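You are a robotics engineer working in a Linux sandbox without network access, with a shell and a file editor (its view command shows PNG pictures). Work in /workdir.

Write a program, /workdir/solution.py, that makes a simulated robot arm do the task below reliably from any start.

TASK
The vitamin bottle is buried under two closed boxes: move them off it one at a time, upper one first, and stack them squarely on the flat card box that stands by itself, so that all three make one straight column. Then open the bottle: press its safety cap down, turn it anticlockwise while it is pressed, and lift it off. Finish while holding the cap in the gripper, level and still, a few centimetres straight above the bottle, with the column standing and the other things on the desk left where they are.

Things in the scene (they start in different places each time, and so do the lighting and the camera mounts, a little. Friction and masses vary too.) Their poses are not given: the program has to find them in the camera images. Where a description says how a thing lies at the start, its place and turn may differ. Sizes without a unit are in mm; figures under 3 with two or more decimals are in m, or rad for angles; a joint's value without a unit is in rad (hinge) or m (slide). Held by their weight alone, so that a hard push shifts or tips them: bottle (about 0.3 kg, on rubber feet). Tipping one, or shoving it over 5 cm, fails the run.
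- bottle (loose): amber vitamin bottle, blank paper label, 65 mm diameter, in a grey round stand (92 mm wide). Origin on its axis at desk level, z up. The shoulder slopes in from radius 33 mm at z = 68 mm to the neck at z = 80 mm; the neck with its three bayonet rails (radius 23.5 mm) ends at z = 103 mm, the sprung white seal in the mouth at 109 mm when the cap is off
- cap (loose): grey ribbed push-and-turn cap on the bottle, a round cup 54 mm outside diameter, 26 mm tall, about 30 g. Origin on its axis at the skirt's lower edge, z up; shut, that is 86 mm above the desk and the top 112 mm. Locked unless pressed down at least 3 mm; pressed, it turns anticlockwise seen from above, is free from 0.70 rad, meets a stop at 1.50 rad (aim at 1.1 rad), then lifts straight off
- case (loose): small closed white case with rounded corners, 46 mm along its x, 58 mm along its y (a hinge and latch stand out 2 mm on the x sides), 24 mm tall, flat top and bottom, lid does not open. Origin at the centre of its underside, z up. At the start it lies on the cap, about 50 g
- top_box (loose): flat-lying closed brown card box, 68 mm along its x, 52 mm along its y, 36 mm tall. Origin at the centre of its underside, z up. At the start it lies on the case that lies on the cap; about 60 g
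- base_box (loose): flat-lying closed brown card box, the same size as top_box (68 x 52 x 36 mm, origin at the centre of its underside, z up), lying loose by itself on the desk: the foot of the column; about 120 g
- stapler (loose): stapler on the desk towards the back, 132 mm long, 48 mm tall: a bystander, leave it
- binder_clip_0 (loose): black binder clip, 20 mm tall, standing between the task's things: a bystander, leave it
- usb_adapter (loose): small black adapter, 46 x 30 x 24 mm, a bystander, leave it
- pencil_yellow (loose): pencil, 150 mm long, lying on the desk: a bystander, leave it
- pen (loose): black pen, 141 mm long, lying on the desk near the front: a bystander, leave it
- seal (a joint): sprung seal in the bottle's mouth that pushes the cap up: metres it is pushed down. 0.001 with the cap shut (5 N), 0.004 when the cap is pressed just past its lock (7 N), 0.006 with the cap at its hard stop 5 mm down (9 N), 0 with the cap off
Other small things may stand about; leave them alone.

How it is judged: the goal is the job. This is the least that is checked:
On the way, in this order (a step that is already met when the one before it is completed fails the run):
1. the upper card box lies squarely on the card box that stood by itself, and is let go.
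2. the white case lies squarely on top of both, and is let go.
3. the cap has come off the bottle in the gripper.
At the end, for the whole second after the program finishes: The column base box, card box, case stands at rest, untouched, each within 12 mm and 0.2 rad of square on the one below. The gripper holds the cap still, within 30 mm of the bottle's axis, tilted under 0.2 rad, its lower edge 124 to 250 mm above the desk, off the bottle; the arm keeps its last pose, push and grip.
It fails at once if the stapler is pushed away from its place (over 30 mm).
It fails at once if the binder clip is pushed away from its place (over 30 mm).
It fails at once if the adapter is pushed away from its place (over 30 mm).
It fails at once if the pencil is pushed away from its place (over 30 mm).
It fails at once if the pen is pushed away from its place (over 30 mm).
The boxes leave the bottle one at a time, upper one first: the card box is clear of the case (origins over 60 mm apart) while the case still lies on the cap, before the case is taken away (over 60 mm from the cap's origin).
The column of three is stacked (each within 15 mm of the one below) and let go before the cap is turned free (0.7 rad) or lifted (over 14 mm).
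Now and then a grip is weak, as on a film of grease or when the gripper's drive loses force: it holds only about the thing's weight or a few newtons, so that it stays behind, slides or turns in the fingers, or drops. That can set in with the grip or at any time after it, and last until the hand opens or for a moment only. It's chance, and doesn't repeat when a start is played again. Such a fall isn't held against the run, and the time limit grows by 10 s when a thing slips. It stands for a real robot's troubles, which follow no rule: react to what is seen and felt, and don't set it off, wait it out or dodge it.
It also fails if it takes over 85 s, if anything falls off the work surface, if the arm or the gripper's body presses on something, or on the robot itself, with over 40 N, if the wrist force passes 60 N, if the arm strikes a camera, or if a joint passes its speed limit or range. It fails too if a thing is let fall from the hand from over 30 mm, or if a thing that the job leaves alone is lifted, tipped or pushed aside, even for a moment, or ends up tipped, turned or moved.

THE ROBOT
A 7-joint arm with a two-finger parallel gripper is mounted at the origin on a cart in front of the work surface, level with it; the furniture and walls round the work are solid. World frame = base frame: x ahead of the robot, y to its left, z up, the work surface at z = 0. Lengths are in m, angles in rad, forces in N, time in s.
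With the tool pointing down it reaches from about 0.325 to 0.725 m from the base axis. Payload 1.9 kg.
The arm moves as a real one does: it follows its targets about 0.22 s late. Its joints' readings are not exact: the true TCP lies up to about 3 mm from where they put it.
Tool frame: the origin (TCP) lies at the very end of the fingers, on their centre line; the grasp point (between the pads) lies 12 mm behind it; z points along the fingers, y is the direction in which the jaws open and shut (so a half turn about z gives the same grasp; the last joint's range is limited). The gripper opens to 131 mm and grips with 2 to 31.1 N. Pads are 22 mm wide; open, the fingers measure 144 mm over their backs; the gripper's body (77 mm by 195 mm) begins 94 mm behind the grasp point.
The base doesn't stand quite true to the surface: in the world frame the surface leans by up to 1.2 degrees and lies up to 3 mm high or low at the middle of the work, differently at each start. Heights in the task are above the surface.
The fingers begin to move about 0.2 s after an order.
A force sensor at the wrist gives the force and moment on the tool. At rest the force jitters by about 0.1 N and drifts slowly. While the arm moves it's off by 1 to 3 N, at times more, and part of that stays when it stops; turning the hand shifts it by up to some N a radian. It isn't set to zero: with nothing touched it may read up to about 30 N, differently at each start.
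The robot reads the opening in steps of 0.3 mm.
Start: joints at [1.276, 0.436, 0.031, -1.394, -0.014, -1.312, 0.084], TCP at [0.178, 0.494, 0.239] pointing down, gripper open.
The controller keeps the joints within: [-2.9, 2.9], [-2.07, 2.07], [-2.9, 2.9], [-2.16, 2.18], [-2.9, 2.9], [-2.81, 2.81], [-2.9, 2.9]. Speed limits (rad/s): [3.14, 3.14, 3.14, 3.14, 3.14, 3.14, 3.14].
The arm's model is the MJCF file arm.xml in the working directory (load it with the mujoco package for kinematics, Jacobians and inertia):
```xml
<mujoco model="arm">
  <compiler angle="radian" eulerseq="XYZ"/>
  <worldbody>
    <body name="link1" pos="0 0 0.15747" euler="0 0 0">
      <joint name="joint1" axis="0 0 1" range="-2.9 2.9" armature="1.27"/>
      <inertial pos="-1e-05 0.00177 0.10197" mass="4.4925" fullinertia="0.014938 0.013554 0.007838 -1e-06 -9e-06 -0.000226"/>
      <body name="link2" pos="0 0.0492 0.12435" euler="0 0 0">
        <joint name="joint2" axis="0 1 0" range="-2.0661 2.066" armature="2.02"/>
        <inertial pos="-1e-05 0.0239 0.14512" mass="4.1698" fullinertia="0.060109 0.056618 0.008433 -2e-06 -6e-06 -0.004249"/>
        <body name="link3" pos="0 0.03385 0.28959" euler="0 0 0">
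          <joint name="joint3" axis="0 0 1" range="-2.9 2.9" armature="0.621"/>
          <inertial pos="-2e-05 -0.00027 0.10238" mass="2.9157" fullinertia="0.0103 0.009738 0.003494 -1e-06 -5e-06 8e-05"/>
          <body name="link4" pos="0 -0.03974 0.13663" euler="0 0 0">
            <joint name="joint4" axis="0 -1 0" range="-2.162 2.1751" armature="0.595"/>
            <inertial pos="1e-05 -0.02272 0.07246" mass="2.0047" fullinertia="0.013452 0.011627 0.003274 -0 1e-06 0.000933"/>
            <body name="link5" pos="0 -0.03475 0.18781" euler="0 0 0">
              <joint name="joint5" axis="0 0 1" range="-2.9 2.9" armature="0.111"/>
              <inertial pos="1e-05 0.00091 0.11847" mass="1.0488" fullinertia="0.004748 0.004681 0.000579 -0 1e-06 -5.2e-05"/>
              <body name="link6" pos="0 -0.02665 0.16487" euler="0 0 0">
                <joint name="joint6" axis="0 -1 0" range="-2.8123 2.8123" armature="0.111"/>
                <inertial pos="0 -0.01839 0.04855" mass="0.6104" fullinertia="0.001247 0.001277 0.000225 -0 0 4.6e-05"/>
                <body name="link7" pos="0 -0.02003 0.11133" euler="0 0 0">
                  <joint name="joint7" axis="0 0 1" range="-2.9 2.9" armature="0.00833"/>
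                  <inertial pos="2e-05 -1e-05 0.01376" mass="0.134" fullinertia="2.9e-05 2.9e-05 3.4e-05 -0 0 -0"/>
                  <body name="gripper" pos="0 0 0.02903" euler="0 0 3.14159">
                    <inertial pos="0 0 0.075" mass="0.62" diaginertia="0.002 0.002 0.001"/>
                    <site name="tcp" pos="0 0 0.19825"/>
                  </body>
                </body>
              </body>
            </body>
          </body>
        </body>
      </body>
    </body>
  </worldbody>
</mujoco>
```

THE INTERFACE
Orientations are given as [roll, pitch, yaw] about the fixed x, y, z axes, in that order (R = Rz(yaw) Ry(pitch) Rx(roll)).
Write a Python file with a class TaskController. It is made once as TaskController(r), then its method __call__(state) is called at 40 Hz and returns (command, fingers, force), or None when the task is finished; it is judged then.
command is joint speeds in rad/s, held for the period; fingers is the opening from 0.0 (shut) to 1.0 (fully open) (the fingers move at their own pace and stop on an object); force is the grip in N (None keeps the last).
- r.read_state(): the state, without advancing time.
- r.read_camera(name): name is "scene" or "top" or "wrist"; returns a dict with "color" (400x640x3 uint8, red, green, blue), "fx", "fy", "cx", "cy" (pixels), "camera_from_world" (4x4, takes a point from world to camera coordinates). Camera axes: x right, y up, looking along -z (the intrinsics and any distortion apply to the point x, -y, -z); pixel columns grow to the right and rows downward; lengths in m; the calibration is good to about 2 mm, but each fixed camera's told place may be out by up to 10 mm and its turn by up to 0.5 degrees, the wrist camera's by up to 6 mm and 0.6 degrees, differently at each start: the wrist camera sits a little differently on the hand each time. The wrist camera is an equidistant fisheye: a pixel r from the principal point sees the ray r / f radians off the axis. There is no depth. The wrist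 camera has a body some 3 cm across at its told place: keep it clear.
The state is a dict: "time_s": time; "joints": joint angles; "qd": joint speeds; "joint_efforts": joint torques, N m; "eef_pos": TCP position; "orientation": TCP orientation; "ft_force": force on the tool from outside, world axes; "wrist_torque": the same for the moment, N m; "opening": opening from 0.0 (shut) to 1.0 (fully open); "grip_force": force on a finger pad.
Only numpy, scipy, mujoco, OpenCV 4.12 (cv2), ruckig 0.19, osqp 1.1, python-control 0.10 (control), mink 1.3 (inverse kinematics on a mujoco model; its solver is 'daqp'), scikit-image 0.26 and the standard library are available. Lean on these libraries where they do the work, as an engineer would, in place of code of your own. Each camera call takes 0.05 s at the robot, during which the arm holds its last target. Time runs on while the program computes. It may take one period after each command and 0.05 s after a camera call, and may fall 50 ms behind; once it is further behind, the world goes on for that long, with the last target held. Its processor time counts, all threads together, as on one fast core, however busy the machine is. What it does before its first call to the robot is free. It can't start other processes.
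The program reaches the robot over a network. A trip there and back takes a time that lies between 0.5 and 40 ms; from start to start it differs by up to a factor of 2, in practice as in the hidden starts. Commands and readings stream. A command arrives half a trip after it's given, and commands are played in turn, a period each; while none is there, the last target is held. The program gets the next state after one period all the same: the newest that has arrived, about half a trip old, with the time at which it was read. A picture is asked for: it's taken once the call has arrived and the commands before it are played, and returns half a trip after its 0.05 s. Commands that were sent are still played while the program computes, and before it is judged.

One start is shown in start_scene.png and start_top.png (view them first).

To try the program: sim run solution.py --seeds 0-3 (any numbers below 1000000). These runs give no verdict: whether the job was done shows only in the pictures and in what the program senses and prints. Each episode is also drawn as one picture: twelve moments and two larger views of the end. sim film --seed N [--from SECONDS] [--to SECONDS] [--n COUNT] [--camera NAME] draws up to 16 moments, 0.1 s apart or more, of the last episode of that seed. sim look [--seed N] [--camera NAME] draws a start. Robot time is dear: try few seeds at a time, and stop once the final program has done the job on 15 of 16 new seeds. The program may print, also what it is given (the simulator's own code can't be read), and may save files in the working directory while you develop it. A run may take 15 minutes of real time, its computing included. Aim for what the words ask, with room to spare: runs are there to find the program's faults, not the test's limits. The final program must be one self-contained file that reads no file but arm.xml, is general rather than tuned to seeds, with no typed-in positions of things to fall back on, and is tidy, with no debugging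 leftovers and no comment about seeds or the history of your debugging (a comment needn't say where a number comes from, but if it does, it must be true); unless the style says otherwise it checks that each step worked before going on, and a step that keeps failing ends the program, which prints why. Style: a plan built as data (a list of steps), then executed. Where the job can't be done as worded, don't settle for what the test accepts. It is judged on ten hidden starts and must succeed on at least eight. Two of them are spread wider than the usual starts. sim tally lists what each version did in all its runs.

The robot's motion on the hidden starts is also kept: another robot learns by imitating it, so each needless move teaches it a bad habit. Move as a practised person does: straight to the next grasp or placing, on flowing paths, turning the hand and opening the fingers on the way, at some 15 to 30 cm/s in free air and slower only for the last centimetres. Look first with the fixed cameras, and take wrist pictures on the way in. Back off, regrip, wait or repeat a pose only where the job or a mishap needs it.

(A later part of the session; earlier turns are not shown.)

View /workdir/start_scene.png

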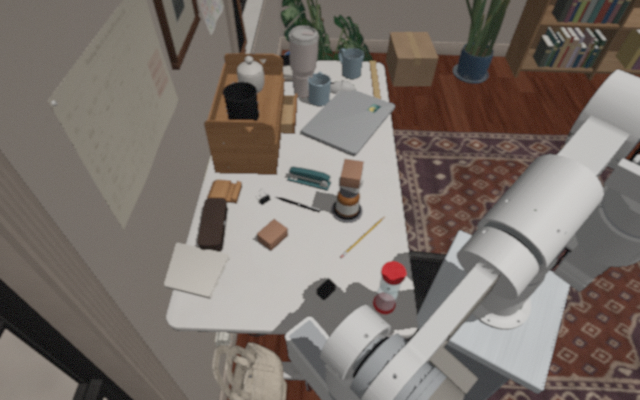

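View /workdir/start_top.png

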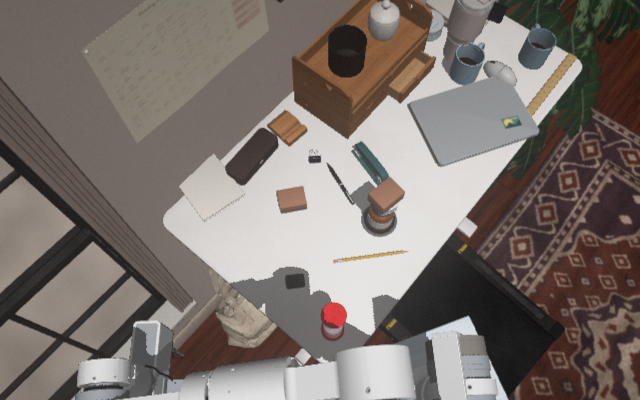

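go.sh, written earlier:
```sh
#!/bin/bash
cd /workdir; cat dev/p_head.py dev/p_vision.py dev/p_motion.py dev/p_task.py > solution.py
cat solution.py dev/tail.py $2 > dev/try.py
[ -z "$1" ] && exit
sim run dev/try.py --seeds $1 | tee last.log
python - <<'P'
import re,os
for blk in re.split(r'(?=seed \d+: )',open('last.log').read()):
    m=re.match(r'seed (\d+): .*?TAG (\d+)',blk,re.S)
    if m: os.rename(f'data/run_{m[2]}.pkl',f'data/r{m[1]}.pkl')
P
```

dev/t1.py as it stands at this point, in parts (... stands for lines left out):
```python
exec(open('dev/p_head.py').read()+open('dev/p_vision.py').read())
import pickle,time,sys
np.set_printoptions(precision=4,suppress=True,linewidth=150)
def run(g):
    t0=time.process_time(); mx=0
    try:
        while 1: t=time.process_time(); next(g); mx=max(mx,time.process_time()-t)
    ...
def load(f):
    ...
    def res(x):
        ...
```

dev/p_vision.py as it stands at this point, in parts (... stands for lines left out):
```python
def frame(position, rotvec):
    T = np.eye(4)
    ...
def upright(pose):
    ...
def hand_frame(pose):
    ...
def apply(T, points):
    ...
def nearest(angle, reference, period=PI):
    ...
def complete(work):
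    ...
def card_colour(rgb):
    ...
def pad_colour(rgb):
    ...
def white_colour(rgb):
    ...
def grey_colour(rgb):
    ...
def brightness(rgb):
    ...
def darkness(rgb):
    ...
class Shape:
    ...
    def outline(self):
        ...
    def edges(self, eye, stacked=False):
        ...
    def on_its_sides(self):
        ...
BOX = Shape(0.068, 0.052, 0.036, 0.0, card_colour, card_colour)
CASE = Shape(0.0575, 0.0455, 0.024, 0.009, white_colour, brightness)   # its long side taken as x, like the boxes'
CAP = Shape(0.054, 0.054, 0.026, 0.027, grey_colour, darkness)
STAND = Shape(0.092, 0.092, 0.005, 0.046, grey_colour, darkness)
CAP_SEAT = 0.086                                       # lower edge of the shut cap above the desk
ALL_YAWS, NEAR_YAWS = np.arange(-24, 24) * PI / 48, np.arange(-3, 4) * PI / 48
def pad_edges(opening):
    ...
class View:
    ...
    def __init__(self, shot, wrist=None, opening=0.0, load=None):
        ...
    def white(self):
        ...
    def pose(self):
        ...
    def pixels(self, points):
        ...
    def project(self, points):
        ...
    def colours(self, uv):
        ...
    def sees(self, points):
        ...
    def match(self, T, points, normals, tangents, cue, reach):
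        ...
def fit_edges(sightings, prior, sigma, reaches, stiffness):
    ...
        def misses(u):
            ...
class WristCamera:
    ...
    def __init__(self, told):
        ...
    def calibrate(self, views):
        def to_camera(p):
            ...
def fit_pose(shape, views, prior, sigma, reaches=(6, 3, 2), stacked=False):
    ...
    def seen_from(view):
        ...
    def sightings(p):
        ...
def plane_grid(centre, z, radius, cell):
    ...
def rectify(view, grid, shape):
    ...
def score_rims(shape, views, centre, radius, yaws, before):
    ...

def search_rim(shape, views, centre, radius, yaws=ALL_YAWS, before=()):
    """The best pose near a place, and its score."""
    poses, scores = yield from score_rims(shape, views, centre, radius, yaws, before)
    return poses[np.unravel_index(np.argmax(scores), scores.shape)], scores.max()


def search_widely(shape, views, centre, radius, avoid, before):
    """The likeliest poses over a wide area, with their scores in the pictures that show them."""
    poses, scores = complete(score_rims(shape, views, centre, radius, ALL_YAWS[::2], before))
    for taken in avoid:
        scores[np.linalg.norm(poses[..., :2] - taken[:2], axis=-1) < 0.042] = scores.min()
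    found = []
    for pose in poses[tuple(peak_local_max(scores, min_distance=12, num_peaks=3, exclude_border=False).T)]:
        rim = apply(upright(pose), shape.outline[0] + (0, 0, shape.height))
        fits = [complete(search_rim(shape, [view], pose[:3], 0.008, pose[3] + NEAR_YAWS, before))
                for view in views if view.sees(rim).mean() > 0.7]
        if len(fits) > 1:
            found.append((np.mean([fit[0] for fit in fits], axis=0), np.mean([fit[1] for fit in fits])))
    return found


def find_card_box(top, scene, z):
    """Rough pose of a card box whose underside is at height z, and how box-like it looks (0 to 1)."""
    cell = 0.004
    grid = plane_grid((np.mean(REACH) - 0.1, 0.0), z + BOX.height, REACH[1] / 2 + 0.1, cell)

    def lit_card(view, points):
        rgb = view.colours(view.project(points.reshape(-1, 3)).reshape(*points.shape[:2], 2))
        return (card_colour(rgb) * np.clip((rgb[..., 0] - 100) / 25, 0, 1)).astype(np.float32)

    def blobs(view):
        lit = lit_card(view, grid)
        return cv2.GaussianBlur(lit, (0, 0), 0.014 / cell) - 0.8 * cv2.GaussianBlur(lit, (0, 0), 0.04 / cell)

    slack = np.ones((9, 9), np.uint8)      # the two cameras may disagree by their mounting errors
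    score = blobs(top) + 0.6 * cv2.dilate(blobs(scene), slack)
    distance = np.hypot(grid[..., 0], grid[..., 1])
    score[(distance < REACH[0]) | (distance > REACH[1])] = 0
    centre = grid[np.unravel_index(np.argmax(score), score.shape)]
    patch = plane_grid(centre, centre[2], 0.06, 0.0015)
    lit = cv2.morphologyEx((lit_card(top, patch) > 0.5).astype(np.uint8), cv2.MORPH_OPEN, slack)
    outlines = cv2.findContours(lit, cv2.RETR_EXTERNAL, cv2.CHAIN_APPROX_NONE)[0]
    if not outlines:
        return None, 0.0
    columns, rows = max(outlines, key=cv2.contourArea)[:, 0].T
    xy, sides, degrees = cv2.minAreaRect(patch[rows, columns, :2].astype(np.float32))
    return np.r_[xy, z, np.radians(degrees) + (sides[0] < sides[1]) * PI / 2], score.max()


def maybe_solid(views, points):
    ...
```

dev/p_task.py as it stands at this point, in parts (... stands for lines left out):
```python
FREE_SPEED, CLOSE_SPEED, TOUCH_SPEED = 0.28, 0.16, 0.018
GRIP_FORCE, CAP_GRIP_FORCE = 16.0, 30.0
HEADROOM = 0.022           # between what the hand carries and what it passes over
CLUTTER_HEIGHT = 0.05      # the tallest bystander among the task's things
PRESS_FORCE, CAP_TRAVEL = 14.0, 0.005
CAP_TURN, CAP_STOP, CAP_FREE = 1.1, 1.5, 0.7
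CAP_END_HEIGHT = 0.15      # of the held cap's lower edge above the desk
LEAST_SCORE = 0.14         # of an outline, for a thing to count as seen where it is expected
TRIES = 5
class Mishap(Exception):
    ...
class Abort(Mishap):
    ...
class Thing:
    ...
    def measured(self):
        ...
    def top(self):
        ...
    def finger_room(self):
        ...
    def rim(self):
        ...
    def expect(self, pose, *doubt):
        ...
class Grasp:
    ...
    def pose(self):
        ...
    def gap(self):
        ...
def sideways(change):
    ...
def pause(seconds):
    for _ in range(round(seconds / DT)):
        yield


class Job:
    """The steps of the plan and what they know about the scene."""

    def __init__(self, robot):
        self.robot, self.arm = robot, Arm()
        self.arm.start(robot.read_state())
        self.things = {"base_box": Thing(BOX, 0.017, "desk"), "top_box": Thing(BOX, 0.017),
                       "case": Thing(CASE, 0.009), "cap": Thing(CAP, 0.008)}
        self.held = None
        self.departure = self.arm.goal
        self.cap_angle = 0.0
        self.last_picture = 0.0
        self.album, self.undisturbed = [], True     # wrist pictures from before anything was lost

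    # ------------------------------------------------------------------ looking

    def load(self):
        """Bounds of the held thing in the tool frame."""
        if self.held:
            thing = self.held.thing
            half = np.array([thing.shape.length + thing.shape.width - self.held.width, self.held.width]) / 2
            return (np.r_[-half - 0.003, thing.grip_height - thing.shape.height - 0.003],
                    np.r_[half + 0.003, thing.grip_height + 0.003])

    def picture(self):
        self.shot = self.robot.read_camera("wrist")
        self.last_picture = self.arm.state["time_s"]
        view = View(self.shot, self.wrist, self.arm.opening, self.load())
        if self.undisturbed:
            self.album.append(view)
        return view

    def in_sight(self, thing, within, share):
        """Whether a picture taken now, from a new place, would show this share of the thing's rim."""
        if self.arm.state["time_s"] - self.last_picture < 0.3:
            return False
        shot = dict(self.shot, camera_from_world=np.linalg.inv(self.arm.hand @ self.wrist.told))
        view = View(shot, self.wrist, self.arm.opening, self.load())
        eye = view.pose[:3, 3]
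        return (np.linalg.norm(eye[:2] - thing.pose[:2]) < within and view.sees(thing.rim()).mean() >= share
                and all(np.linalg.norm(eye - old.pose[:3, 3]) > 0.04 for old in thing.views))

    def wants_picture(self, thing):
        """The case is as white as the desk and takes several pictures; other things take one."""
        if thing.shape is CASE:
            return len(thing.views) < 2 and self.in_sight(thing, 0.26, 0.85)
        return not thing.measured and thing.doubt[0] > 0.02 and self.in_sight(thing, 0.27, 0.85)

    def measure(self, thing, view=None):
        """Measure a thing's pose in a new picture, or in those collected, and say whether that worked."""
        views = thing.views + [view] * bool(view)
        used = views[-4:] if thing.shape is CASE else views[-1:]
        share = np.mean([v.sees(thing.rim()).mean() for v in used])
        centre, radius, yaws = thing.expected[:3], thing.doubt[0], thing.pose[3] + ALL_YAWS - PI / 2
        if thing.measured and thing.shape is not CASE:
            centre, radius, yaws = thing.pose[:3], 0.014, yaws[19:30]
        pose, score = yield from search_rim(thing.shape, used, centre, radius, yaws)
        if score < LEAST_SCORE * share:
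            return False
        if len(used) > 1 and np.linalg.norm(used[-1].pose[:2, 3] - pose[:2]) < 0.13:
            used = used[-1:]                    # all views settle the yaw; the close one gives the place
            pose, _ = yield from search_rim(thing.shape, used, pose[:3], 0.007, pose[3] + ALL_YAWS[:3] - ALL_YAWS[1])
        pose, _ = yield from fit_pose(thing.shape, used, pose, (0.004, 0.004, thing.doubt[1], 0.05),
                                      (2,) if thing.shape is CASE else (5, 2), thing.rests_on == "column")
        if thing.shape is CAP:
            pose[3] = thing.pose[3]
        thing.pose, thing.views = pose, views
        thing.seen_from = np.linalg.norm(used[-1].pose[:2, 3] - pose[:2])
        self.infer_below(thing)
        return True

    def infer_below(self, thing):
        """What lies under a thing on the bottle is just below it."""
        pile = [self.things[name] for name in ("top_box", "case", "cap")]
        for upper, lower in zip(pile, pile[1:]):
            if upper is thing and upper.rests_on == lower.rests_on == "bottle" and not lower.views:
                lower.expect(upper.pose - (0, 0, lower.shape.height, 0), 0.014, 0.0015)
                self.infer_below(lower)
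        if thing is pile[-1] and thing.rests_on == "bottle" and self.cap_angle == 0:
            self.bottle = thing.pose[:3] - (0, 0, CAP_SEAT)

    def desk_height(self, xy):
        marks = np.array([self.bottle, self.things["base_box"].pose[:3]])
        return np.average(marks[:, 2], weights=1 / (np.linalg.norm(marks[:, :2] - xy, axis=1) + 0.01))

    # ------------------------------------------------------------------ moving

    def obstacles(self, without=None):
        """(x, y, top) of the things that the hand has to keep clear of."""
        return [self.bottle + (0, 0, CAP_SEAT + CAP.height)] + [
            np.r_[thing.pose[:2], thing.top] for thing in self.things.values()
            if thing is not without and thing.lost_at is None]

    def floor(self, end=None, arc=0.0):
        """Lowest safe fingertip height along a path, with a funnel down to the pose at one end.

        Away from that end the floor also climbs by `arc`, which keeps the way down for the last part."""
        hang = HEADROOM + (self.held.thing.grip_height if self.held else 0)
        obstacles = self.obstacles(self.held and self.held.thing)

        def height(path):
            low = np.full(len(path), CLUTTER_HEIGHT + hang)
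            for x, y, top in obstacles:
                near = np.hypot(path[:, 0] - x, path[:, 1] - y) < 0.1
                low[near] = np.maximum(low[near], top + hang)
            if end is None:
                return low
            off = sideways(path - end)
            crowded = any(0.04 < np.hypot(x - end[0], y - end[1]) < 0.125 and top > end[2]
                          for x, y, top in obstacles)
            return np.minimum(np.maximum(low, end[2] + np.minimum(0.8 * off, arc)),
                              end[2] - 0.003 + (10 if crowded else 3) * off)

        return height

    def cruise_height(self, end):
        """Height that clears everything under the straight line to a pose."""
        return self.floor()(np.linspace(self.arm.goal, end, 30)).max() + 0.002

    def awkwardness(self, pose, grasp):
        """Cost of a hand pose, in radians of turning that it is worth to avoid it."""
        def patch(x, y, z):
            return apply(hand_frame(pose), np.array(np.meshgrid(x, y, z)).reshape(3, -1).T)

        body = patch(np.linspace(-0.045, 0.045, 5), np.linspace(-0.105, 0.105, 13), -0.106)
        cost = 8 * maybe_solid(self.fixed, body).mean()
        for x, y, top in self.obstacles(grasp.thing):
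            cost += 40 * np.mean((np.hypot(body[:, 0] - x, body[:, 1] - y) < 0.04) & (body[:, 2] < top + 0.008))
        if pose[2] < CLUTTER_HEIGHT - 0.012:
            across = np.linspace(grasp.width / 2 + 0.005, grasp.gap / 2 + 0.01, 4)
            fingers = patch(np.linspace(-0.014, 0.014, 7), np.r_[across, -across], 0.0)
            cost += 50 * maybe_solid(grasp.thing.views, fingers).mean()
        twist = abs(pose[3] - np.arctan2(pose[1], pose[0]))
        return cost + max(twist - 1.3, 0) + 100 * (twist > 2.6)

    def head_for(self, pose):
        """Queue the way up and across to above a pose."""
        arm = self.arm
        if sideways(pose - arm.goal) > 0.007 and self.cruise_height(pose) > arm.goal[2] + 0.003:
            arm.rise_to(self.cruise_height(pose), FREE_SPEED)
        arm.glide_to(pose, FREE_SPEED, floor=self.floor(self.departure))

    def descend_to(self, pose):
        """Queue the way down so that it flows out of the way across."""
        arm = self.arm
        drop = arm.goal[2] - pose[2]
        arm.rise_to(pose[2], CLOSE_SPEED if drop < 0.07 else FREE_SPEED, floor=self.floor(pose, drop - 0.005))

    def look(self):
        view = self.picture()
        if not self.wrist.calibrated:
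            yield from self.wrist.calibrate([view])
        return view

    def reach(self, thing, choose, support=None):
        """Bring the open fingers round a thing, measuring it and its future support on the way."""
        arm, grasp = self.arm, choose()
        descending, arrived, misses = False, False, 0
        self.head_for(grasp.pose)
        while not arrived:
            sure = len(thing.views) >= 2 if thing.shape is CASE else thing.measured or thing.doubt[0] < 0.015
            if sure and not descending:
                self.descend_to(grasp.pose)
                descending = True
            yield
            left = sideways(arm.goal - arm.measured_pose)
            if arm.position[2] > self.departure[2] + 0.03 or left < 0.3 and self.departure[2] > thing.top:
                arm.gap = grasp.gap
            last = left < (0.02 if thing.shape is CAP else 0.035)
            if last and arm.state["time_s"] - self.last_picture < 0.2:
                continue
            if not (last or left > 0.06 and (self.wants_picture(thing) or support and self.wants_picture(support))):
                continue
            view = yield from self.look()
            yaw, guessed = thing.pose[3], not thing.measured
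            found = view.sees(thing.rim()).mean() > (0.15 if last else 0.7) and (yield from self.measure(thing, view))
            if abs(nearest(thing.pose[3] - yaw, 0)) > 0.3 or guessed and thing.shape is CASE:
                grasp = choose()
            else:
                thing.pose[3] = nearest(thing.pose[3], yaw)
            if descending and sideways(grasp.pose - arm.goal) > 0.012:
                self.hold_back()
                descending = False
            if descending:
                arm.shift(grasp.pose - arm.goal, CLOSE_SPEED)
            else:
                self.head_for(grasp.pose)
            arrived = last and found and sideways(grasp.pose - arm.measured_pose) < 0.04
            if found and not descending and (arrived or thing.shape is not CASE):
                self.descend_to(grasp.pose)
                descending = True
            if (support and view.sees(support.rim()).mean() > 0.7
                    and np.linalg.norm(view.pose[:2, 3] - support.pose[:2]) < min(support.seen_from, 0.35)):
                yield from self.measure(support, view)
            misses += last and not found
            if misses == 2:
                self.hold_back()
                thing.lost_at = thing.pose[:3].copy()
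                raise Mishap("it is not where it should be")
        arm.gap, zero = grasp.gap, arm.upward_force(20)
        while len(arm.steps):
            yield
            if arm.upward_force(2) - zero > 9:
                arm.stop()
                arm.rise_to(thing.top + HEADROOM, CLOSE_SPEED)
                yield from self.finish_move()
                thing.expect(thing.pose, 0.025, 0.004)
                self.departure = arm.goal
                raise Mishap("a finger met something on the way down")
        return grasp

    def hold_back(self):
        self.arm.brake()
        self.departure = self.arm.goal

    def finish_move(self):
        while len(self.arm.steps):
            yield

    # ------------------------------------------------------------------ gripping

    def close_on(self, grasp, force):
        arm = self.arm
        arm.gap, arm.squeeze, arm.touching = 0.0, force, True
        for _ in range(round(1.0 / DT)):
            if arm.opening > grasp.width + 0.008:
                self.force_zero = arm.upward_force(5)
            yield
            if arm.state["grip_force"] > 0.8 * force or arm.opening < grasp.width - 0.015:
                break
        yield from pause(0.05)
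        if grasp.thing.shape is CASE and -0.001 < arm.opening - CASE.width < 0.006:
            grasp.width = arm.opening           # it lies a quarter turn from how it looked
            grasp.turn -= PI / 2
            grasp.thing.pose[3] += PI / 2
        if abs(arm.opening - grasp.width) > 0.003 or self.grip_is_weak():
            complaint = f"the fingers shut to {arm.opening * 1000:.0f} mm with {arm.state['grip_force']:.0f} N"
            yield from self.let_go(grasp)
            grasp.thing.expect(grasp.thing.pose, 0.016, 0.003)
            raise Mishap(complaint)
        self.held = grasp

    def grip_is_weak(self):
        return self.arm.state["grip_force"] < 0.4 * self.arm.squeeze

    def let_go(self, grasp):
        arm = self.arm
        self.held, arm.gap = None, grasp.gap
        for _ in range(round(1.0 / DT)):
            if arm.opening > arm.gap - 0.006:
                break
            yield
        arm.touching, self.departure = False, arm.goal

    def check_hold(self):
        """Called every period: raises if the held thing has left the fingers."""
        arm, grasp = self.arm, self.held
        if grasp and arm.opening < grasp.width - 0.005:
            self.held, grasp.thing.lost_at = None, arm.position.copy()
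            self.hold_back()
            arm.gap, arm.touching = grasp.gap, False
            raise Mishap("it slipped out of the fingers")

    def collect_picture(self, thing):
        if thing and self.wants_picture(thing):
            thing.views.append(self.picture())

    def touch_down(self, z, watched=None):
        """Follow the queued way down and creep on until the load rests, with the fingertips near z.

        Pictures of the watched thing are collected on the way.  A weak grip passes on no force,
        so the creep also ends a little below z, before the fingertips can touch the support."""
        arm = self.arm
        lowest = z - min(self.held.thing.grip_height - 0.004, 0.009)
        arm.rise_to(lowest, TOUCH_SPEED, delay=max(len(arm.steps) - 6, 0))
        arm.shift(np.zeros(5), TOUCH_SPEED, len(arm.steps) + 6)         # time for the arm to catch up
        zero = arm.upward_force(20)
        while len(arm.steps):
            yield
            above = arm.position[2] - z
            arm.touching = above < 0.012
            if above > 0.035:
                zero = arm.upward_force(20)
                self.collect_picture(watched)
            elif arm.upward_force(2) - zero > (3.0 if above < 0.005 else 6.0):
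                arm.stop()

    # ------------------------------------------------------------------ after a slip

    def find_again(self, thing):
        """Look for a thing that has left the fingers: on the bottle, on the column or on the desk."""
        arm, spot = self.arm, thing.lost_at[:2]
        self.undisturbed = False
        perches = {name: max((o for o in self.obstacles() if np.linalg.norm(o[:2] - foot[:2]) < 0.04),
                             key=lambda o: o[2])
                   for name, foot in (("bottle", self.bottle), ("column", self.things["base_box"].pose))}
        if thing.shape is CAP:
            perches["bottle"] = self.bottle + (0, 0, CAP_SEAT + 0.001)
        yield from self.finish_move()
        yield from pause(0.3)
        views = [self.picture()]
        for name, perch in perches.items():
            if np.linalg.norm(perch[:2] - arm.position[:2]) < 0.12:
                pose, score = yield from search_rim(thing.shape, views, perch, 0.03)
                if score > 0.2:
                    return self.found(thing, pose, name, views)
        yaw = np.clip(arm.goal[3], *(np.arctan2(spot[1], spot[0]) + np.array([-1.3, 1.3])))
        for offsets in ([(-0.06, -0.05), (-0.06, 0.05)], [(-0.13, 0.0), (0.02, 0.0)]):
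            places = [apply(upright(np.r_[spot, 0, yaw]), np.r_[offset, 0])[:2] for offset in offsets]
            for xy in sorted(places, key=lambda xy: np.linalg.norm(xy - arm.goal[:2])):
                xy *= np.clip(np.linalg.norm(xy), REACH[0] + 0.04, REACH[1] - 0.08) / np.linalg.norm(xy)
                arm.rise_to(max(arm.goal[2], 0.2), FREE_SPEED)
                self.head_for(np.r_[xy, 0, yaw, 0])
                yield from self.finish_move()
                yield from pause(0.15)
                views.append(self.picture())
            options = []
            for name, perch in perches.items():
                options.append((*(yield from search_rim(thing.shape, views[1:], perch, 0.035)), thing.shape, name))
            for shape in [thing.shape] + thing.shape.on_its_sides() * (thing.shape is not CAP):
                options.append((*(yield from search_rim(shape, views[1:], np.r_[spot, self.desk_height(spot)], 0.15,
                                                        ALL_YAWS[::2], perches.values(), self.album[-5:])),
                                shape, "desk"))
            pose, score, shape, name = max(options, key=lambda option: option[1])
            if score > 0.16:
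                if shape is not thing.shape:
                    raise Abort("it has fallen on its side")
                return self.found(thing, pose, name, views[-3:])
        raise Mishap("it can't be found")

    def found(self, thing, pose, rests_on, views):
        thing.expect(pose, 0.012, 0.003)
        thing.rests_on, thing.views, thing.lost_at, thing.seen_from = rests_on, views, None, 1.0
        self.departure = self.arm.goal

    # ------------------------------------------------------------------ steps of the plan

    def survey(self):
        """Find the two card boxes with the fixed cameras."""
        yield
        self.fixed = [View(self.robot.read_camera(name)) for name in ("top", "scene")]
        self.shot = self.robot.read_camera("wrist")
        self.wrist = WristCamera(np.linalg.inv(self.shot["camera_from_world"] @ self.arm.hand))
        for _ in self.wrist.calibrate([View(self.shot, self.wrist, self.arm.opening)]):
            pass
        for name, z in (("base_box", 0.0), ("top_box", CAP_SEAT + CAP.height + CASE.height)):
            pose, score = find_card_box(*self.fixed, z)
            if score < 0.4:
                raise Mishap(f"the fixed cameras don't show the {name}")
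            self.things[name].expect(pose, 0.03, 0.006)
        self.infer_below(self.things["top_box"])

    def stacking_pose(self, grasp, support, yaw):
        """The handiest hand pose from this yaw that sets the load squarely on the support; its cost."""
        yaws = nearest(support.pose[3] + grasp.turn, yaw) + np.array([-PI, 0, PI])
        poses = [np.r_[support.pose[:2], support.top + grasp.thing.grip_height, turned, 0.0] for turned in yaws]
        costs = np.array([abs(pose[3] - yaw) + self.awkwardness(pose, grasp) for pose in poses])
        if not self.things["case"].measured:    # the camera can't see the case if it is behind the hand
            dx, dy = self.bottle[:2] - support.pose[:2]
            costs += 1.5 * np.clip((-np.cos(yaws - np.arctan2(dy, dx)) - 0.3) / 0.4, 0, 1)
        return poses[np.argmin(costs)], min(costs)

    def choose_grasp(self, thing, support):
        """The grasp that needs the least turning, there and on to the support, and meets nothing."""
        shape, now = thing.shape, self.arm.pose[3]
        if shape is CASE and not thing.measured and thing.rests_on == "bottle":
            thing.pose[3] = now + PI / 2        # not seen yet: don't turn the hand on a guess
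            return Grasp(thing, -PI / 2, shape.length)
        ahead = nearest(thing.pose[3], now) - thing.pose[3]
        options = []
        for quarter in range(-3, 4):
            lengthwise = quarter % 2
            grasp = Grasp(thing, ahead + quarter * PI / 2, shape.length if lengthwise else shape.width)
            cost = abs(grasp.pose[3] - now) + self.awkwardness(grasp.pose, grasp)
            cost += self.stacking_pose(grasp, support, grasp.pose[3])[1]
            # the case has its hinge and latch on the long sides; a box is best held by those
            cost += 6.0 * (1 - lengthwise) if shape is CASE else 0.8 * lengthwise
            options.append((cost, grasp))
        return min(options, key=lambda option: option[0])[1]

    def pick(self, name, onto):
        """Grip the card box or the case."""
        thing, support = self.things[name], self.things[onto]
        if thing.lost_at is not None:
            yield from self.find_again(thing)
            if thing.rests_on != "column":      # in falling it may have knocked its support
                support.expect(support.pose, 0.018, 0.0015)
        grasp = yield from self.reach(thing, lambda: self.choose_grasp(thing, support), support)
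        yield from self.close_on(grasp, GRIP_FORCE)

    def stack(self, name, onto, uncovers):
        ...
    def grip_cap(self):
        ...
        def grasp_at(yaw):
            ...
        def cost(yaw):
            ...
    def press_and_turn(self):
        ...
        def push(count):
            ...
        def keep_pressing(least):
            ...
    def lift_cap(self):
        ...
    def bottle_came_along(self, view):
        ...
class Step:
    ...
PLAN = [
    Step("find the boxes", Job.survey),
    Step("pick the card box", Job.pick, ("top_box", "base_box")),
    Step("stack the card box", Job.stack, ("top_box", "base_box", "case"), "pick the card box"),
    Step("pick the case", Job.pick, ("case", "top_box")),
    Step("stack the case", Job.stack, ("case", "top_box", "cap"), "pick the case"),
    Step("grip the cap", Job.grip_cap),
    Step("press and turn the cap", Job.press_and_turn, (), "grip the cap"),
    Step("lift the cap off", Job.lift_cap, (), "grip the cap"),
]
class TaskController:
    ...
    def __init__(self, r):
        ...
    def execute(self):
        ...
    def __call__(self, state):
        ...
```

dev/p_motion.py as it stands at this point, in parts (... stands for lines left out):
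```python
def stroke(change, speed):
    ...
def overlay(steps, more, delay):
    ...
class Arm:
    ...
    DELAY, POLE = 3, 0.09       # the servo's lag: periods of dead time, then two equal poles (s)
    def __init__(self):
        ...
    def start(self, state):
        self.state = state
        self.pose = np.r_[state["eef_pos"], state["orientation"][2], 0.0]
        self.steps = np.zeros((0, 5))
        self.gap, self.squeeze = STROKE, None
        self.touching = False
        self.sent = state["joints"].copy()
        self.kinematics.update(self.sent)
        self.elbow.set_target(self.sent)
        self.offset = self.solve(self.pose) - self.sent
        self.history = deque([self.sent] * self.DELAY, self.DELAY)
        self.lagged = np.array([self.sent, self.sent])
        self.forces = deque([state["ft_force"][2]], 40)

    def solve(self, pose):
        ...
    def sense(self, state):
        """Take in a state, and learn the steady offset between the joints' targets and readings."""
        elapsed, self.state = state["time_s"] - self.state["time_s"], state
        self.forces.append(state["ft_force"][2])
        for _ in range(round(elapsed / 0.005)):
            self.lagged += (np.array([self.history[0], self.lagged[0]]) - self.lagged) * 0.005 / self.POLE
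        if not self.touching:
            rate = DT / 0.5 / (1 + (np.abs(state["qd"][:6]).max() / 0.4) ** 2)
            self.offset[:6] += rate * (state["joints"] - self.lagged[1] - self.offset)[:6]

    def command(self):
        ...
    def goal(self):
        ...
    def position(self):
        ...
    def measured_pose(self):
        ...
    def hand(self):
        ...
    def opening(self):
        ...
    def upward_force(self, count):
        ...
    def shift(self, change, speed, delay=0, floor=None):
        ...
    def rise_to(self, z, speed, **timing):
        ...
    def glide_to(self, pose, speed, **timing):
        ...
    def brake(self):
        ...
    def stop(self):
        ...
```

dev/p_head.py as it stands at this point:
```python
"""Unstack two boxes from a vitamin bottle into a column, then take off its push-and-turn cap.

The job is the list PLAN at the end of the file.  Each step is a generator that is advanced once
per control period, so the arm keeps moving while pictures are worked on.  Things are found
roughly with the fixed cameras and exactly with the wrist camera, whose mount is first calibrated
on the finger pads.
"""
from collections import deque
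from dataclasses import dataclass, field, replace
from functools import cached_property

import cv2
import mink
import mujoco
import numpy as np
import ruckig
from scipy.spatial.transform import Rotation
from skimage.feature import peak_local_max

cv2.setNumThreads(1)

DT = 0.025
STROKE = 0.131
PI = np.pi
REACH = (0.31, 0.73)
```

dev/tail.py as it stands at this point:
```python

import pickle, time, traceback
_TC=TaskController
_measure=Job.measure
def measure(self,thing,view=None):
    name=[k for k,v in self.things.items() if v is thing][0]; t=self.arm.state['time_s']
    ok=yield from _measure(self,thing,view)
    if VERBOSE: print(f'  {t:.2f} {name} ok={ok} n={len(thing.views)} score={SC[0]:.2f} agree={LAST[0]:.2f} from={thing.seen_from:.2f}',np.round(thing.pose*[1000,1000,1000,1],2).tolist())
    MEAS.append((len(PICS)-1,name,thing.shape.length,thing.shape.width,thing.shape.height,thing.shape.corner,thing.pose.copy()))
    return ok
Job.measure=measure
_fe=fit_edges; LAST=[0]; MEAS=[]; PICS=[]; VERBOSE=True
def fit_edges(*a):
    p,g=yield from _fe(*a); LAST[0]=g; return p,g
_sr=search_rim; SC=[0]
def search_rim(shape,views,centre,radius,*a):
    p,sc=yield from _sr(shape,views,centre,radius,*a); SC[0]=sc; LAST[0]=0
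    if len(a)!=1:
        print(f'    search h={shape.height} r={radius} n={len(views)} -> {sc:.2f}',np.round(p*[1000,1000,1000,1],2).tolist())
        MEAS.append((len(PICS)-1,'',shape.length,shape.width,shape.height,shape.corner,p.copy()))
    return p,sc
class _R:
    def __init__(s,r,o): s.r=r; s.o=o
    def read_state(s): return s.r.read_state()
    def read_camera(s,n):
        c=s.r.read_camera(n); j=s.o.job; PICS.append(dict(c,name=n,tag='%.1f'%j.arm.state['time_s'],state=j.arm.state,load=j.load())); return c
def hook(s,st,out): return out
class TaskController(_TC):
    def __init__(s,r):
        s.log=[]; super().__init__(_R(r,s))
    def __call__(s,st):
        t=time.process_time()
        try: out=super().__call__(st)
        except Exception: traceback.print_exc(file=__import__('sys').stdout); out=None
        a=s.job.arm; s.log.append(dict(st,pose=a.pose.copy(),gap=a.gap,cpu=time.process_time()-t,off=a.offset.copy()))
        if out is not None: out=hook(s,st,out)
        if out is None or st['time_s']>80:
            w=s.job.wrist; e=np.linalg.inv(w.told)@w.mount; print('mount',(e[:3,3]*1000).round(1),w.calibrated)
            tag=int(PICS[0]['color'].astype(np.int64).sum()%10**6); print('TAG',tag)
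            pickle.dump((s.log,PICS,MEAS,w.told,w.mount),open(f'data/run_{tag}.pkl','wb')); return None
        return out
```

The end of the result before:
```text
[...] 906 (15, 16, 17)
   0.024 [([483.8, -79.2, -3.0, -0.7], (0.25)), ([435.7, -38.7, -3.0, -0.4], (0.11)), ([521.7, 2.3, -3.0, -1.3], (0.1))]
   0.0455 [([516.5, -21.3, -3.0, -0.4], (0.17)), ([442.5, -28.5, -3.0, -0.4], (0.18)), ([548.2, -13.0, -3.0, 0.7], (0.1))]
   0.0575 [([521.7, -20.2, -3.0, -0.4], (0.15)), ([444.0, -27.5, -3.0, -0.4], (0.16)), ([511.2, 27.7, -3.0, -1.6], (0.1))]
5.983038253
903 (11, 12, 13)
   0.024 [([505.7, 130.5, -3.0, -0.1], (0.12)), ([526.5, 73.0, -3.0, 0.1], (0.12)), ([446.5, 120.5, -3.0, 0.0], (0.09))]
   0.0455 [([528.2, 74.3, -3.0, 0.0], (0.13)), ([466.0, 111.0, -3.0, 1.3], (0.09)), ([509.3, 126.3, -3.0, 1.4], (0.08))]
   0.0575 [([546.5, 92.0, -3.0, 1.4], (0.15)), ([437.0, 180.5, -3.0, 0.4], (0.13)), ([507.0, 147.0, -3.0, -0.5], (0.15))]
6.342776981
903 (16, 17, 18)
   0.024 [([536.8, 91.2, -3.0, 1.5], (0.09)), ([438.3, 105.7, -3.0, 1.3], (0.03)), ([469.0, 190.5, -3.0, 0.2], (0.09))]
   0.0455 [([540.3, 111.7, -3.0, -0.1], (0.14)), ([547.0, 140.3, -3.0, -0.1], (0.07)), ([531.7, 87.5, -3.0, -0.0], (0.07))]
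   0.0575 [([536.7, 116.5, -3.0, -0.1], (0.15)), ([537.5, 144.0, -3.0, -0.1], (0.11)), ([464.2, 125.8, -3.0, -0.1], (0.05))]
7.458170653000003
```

```bash
cd /workdir; sim film --seed 5 --from 4.6 --to 5.6 --n 8 --camera scene; python - <<'E'
import pickle,cv2,numpy as np
log,pics,*_=pickle.load(open('data/r905.pkl','rb'))
cv2.imwrite('m.png',np.hstack([cv2.resize(pics[i]['color'][a:a+150,b:b+200,::-1],None,fx=3,fy=3,interpolation=cv2.INTER_CUBIC) for i,a,b in((7,110,190),(8,50,190),(9,50,270))]))
E
```

View /workdir/m.png

View /workdir/pics/film_26_5.png

```text
picture: /workdir/pics/part_0_5.png
```

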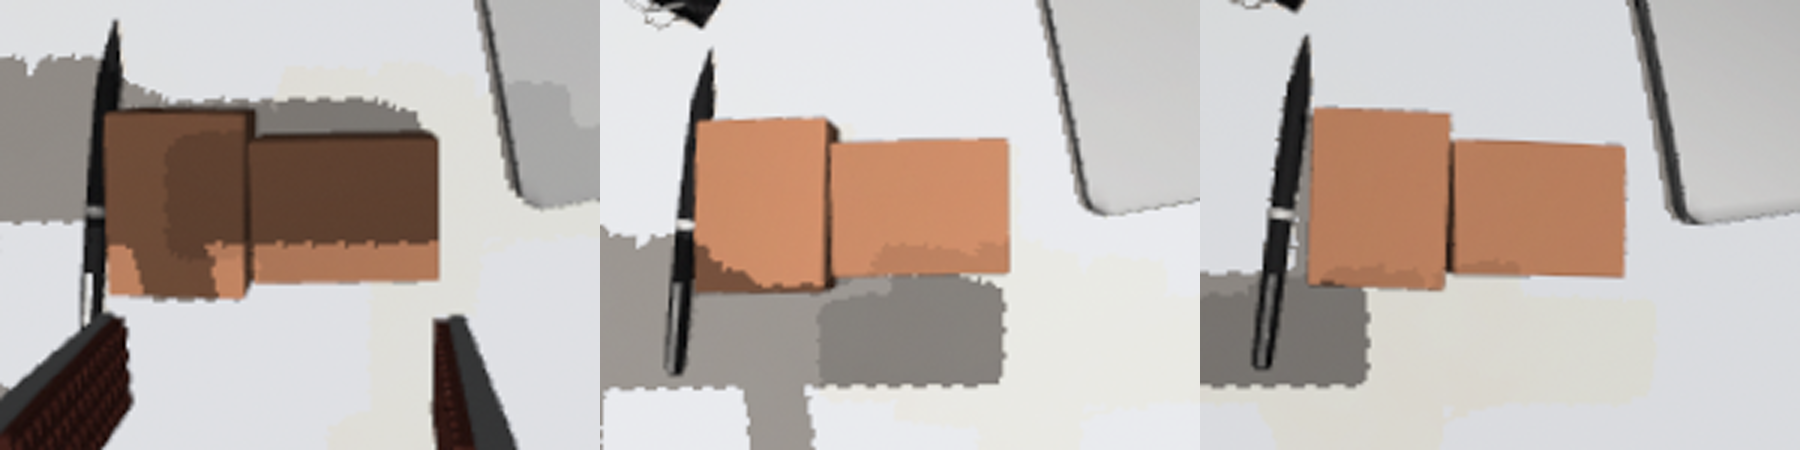

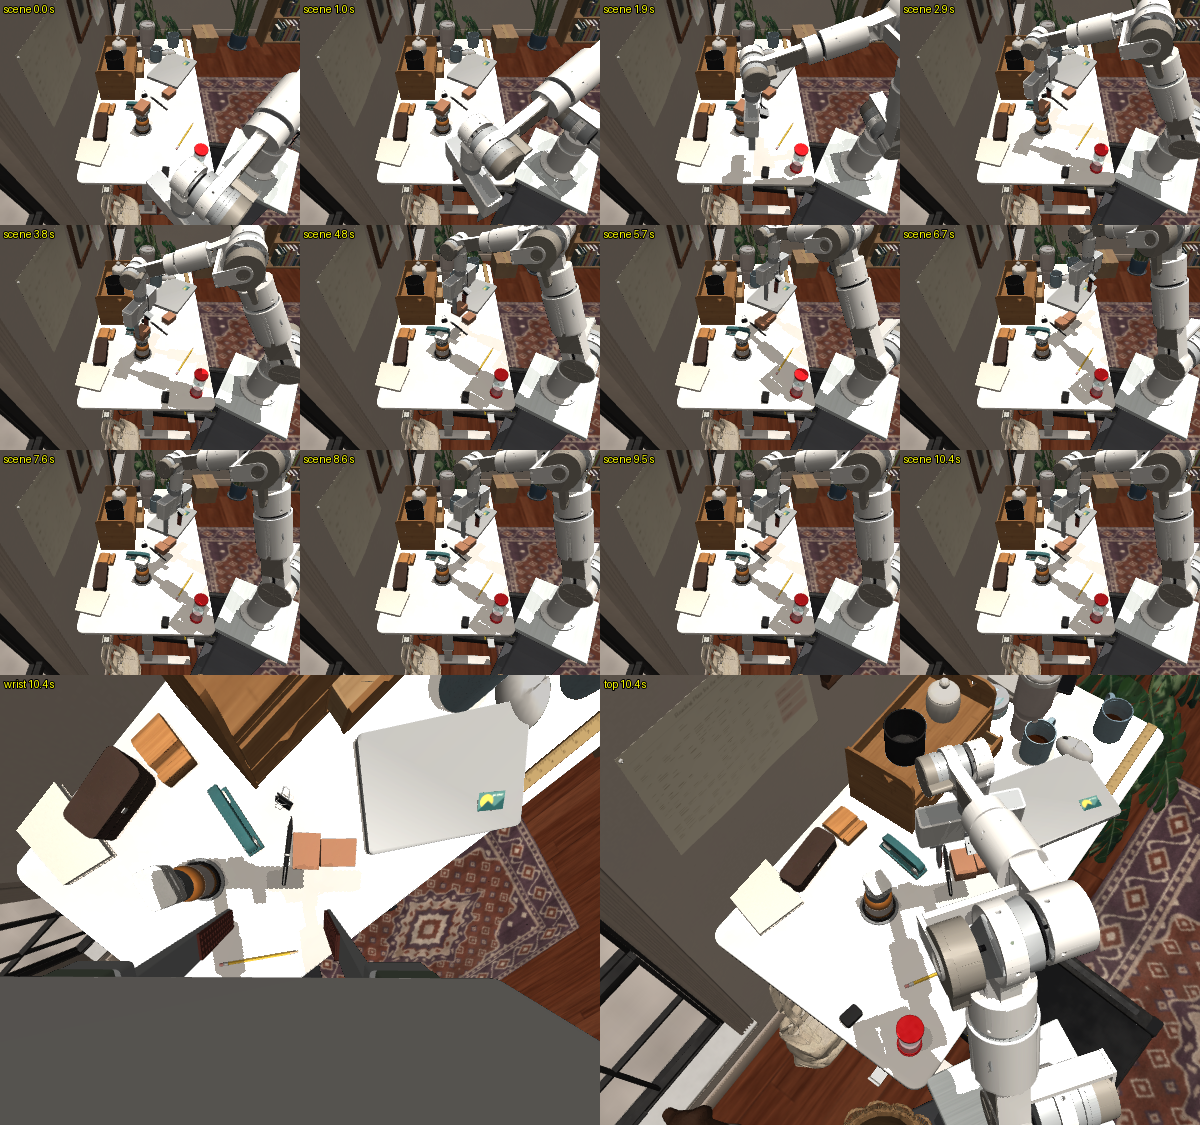

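```bash
cd /workdir; python - <<'E'
s=open('dev/p_vision.py').read()
a=s.index("def search_widely"); b=s.index("def find_card_box")
s=s[:a]+'''def search_widely(shapes, views, centre, radius, avoid, before):
    """Likely places over a wide area, each tried with all shapes: a list of (score, pose, shape)."""
    poses, scores = complete(score_rims(shapes[0], views, centre, radius, ALL_YAWS[::2], before))
    for taken in avoid:
        scores[np.linalg.norm(poses[..., :2] - taken[:2], axis=-1) < 0.042] = scores.min()
    found = []
    for peak in poses[tuple(peak_local_max(scores, min_distance=14, num_peaks=3, exclude_border=False).T)]:
        for shape in shapes:
            pose = peak if shape is shapes[0] else complete(search_rim(shape, views, peak[:3], 0.025))[0]
            rim = apply(upright(pose), shape.outline[0] + (0, 0, shape.height))
            fits = [complete(search_rim(shape, [view], pose[:3], 0.008, pose[3] + NEAR_YAWS, before))
                    for view in views if view.sees(rim).mean() > 0.7]
            if len(fits) > 1:
                found.append((np.mean([fit[1] for fit in fits]), np.mean([fit[0] for fit in fits], axis=0), shape))
    return found


'''+s[b:]
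open('dev/p_vision.py','w').write(s)

s=open('dev/p_task.py').read()
def rep(a,b,new):
    global s
    i=s.index(a); j=s.index(b,i); s=s[:i]+new+s[j:]
s=s.replace("thing.pose[3] + ALL_YAWS - PI / 2","thing.pose[3] + ALL_YAWS").replace("0.014, yaws[19:30]","0.014, thing.pose[3] + NEAR_YAWS").replace("pose[3] + ALL_YAWS[:3] - ALL_YAWS[1])","pose[3] + NEAR_YAWS[2:5])")
rep("    def check_hold(","    def collect_picture",'''    def check_hold(self):
        """Called every period: raises if the held thing has left the fingers."""
        arm, grasp = self.arm, self.held
        if not grasp or arm.opening > grasp.width - 0.005:
            return
        thing, self.held, self.undisturbed = grasp.thing, None, False
        self.hold_back()
        arm.gap, arm.touching = grasp.gap, False
        thing.lost_at = arm.trail[0]
        if np.linalg.norm(thing.lost_at[:2] - thing.pose[:2]) < 0.02:
            thing.lost_at = None                # it has stayed behind, or dropped straight back
            thing.expect(thing.pose, 0.025, 0.003)
        raise Mishap("it slipped out of the fingers")

''')
rep("    def find_again(","    # ------------------------------------------------------------------ steps",'''    def find_again(self, thing):
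        """Look for a lost thing on the bottle, on the column and on the desk, and have it lie flat."""
        self.undisturbed = False
        for _ in range(3):
            shape, pose, rests_on, views = yield from self.look_around(thing)
            found = thing if shape is thing.shape else Thing(shape, shape.height - 0.024)
            found.expect(pose, 0.012, 0.003)
            found.rests_on, found.views, found.lost_at, found.seen_from = rests_on, views, None, 1.0
            self.departure = self.arm.goal
            if found is thing:
                return
            print("it has fallen on its side")
            thing.lost_at = pose[:3]
            thing.lost_at = yield from self.lay_flat(found)
        raise Mishap("it won't lie flat")

    def look_around(self, thing):
        """Take pictures from beside where a thing was lost, until they show it."""
        arm, spot = self.arm, thing.lost_at[:2]
        perches = {name: max((o for o in self.obstacles() if np.linalg.norm(o[:2] - foot[:2]) < 0.04),
                             key=lambda o: o[2])
                   for name, foot in (("bottle", self.bottle), ("column", self.things["base_box"].pose))}
        if thing.shape is CAP:
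            perches["bottle"] = self.bottle + (0, 0, CAP_SEAT + 0.001)
        shapes = [thing.shape] + thing.shape.on_its_sides() * (thing.shape is not CAP)
        before = [view for view in self.album if view.pose[2, 3] > 0.3][-4:]
        yaw = np.clip(arm.goal[3], *(np.arctan2(spot[1], spot[0]) + np.array([-1.5, 1.5])))
        views = []
        for offsets in ([(-0.05, -0.06), (-0.05, 0.06)], [(-0.13, 0.0), (0.03, 0.0)]):
            places = [apply(upright(np.r_[spot, 0, yaw]), np.r_[offset, 0])[:2] for offset in offsets]
            for xy in sorted(places, key=lambda xy: np.linalg.norm(xy - arm.goal[:2])):
                xy *= np.clip(np.linalg.norm(xy), REACH[0] + 0.04, REACH[1] - 0.1) / np.linalg.norm(xy)
                arm.rise_to(max(arm.goal[2], 0.195), FREE_SPEED)
                self.head_for(np.r_[xy, 0, yaw, 0])
                yield from self.finish_move()
                yield from pause(0.1)
                views.append(self.picture())
            options = [(*option, "desk") for option in search_widely(
                shapes, views, np.r_[spot, self.desk_height(spot)], 0.13, perches.values(), before)]
            for name, perch in perches.items():
                pose, score = complete(search_rim(thing.shape, views, perch, 0.035))
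                options.append((score + 0.04, pose, thing.shape, name))
            score, pose, shape, name = max(options, key=lambda option: option[0])
            if score > 0.2:
                return shape, pose, name, views[-3:]
        raise Mishap("it can't be found")

    def lay_flat(self, standing):
        """Grip a thing that stands on its side, lean it over on a free spot and let it settle flat."""
        arm, shape = self.arm, standing.shape
        turn = nearest(standing.pose[3] + PI / 2, arm.goal[3]) - standing.pose[3]
        grasp = min((Grasp(standing, turn + k * PI, shape.length) for k in (0, -1, 1)),
                    key=lambda grasp: abs(grasp.pose[3] - arm.goal[3]) + self.awkwardness(grasp.pose, grasp))
        yield from self.reach(standing, lambda: grasp)
        yield from self.close_on(grasp, GRIP_FORCE)
        self.departure, arm.touching = arm.goal, False
        pose = self.free_spot()
        self.head_for(pose * (1, 1, 1, 1, 0))
        yield from self.finish_move()
        pose[2] += standing.grip_height * np.cos(LEAN) + shape.width / 2 * np.sin(LEAN)
        arm.glide_to(pose, FREE_SPEED)
        self.descend_to(pose + (0, 0, 0.008, 0, 0))
        yield from self.touch_down(pose[2])
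        yield from self.let_go(grasp)
        yield from pause(0.3)
        arm.rise_to(0.195, FREE_SPEED)
        arm.glide_to(arm.goal * (1, 1, 1, 1, 0), FREE_SPEED, delay=12)
        yield from self.finish_move()
        self.departure = arm.goal
        return pose[:3]

    def free_spot(self):
        """A pose on bare desk for the hand to lean at, sideways as seen from the robot's base."""
        patch = plane_grid((0, 0), 0, 0.06, 0.006).reshape(-1, 3)
        options = []
        for radius, bearing in product(np.arange(0.4, 0.57, 0.03), np.arange(-0.6, 0.61, 0.06)):
            xy = radius * np.array([np.cos(bearing), np.sin(bearing)])
            clutter = maybe_solid(self.fixed[:1], patch + np.r_[xy, 0]).mean()
            for yaw in (bearing - PI / 2, bearing + PI / 2):
                hand = xy - np.outer(np.linspace(0, 0.12, 4), (np.cos(yaw), np.sin(yaw)))
                room = min(np.linalg.norm(hand - o[:2], axis=1).min() for o in self.obstacles())
                cost = (np.linalg.norm(xy - self.arm.goal[:2]) + 0.03 * abs(yaw - self.arm.goal[3])
                        + 10 * clutter + 10 * max(0.15 - room, 0))
                options.append((cost, np.r_[xy, self.desk_height(xy), yaw, -LEAN]))
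        return min(options, key=lambda option: option[0])[1]

''')
s=s.replace("TRIES = 5","LEAN = 0.87                # of the hand, to take a thing that stands on its side past its tipping point\nTRIES = 4")
s=s.replace("if pose[2] < CLUTTER_HEIGHT - 0.012:",'if grasp.thing.rests_on == "desk" and np.allclose(pose, grasp.pose):')
s=s.replace('''        if thing.lost_at is not None:
            yield from self.find_again(thing)
            if thing.rests_on != "column":      # in falling it may have knocked its support
                support.expect(support.pose, 0.018, 0.0015)
        grasp = yield from self.reach(thing, lambda: self.choose_grasp(thing, support), support)
        yield from self.close_on(grasp, GRIP_FORCE)
''','''        if thing.lost_at is not None:
            yield from self.find_again(thing)
        if thing.rests_on == "desk":            # in falling it may have knocked its support
            support.expect(support.pose, 0.022, 0.0015)
        grasp = yield from self.reach(thing, lambda: self.choose_grasp(thing, support),
                                      None if thing.rests_on == "column" else support)
        yield from self.close_on(grasp, GRIP_FORCE)
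''')
s=s.replace("            thing.pose[3] = now + PI / 2        # not seen yet: don't turn the hand on a guess\n            return Grasp(thing, -PI / 2, shape.length)","            return Grasp(thing, now - thing.pose[3], shape.length)      # don't turn the hand on a guess")
open('dev/p_task.py','w').write(s)
s=open('dev/p_motion.py').read()
s=s.replace('''        self.forces = deque([state["ft_force"][2]], 40)
''','''        self.forces = deque([state["ft_force"][2]], 40)
        self.trail = deque([self.position], 5)
''').replace('''        self.forces.append(state["ft_force"][2])
''','''        self.forces.append(state["ft_force"][2])
        self.trail.append(self.position)
''')
open('dev/p_motion.py','w').write(s)
s=open('dev/p_head.py').read()
s=s.replace("cached_property\n","cached_property\nfrom itertools import product\n")
open('dev/p_head.py','w').write(s)
s=open('dev/tail.py').read()
s=s.replace("    if len(a)!=1:","    if radius==0.035:")
s=s.replace("class _R:",'''_sw=search_widely
def search_widely(*a):
    o=_sw(*a)
    for sc,p,shape in sorted(o,key=lambda x:-x[0])[:4]: print(f'    wide h={shape.height} -> {sc:.2f}',np.round(p*[1000,1000,1000,1],2).tolist())
    for sc,p,shape in sorted(o,key=lambda x:-x[0])[:1]: MEAS.append((len(PICS)-1,'',shape.length,shape.width,shape.height,shape.corner,p.copy()))
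    return o
class _R:''')
open('dev/tail.py','w').write(s)
E
cat > dev/inj.sh <<'E'
(echo "DROPS=$2"; cat dev/inject.py) > dev/inj_now.py; dev/go.sh $1 dev/inj_now.py
E
bash dev/inj.sh 5 "dict(top_box=1.0,case=1.0,cap=0.9)"
```

```text
seed 5: ran (38.04 s, 2.62 s of it while the program computed)
  peaks (forces smoothed over 0.04 s; joint_speed as a share of its limit): {'wrist_N': 14.9, 'joint_speed': 0.55}
  printed:
      1.61 top_box ok=True n=1 score=0.31 agree=0.84 from=0.27 [545.35, 84.9, 136.67, 1.56]
      2.62 top_box ok=True n=2 score=0.22 agree=0.98 from=0.04 [549.64, 86.42, 133.62, 1.56]
      2.76 base_box ok=True n=1 score=0.38 agree=0.89 from=0.28 [545.36, -188.32, -0.64, 1.35]
      INJECT top_box 4.56 [549.  -8. 175.]
      4.95 base_box ok=True n=2 score=0.29 agree=0.96 from=0.08 [549.29, -191.42, -4.25, 1.35]
    5.1 s, stack the card box: it slipped out of the fingers
        wide h=0.036 -> 0.32 [565.31, -122.88, -3.77, 0.33]
        wide h=0.052 -> 0.24 [562.56, -117.88, -3.77, 0.29]
        wide h=0.068 -> 0.23 [569.06, -122.88, -3.77, 0.29]
        wide h=0.068 -> 0.23 [552.56, -199.38, -3.77, 1.41]
        search h=0.036 r=0.035 n=2 -> -0.52 [557.14, 77.42, 133.62, -1.51]
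        search h=0.036 r=0.035 n=2 -> 0.08 [556.79, -189.92, 31.75, 1.44]
      8.07 top_box ok=True n=3 score=0.46 agree=0.47 from=0.03 [565.29, -122.4, -3.74, 0.26]
      8.22 base_box ok=True n=1 score=0.43 agree=0.90 from=0.10 [547.55, -192.94, -4.33, 1.36]
      9.07 top_box ok=True n=4 score=0.47 agree=0.69 from=0.04 [564.8, -120.78, -3.45, 0.32]
      9.20 base_box ok=True n=2 score=0.53 agree=0.90 from=0.03 [548.73, -192.22, -4.47, 1.37]
      contact -1.0
      12.18 case ok=True n=2 score=0.23 agree=0.32 from=0.23 [554.68, 89.87, 109.64, 0.18]
      12.62 top_box ok=True n=1 score=0.23 agree=0.97 from=0.07 [546.69, -192.48, 29.8, 1.38]
    top_box lies on base_box, 2.1 mm and 0.00 rad from square
      14.24 case ok=True n=3 score=0.19 agree=0.30 from=0.09 [553.53, 89.79, 109.59, 0.17]
      INJECT case 16.16 [552.   0. 143.]
    16.7 s, stack the case: it slipped out of the fingers
        wide h=0.024 -> 0.19 [577.17, -135.74, -3.93, -0.33]
        wide h=0.024 -> 0.17 [499.67, -145.74, -3.93, 0.95]
        wide h=0.0455 -> 0.17 [580.92, -135.24, -3.93, -0.39]
        wide h=0.0575 -> 0.15 [575.67, -134.24, -3.93, -0.49]
        search h=0.024 r=0.035 n=2 -> -0.04 [565.53, 121.29, 109.59, 0.0]
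        search h=0.024 r=0.035 n=2 -> -0.13 [581.19, -193.98, 65.8, 0.0]
        wide h=0.024 -> 0.22 [500.17, -146.24, -3.93, 0.93]
        wide h=0.0455 -> 0.17 [589.67, -204.99, -3.93, -1.62]
        wide h=0.024 -> 0.16 [576.92, -135.74, -3.93, -0.33]
        wide h=0.024 -> 0.13 [604.5, -195.9, -3.93, -1.55]
        search h=0.024 r=0.035 n=4 -> -0.04 [552.03, 118.29, 109.59, 0.0]
        search h=0.024 r=0.035 n=4 -> -0.37 [512.19, -226.98, 65.8, -1.05]
      22.97 case ok=True n=4 score=0.21 agree=0.37 from=0.14 [501.6, -146.11, -3.76, 0.93]
      23.23 top_box ok=True n=1 score=0.39 agree=0.86 from=0.10 [544.21, -196.62, 29.69, 1.64]
      23.73 case ok=True n=5 score=0.04 agree=0.31 from=0.09 [500.72, -146.32, -3.98, 0.87]
      24.02 top_box ok=True n=2 score=0.47 agree=0.75 from=0.03 [544.51, -197.64, 29.65, 1.64]
      contact 1.0
      27.25 case ok=True n=1 score=0.30 agree=0.41 from=0.06 [548.01, -198.9, 66.67, 1.7]
    case lies on top_box, 3.7 mm and 0.06 rad from square
      28.97 cap ok=True n=1 score=0.25 agree=0.93 from=0.07 [550.47, 90.89, 83.53, 0.17]
      INJECT cap 32.79 [550.  92. 111.]
      stand [(np.float64(-0.0), np.float64(1.0)), (np.float64(12.9), np.float64(0.76))] 13.3
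    33.3 s, lift the cap off: it slipped out of the fingers
      33.37 cap ok=False n=0 score=0.11 agree=0.00 from=inf [550.47, 90.89, 83.53, 0.17]
      33.58 cap ok=True n=1 score=0.15 agree=0.60 from=0.07 [547.31, 94.02, 83.31, 0.17]
      stand [(np.float64(-0.0), np.float64(1.0)), (np.float64(13.3), np.float64(0.7))] 13.5
    the cap is held 151 mm above the desk, 5.1 mm from the bottle's axis (1.9 0.52)
    Done after 36.7 s.
    mount [-1.7 -4.6  2.3] True
    TAG 958889
seed 5 drawn, picture: /workdir/pics/film_28_5.png
1 run
```

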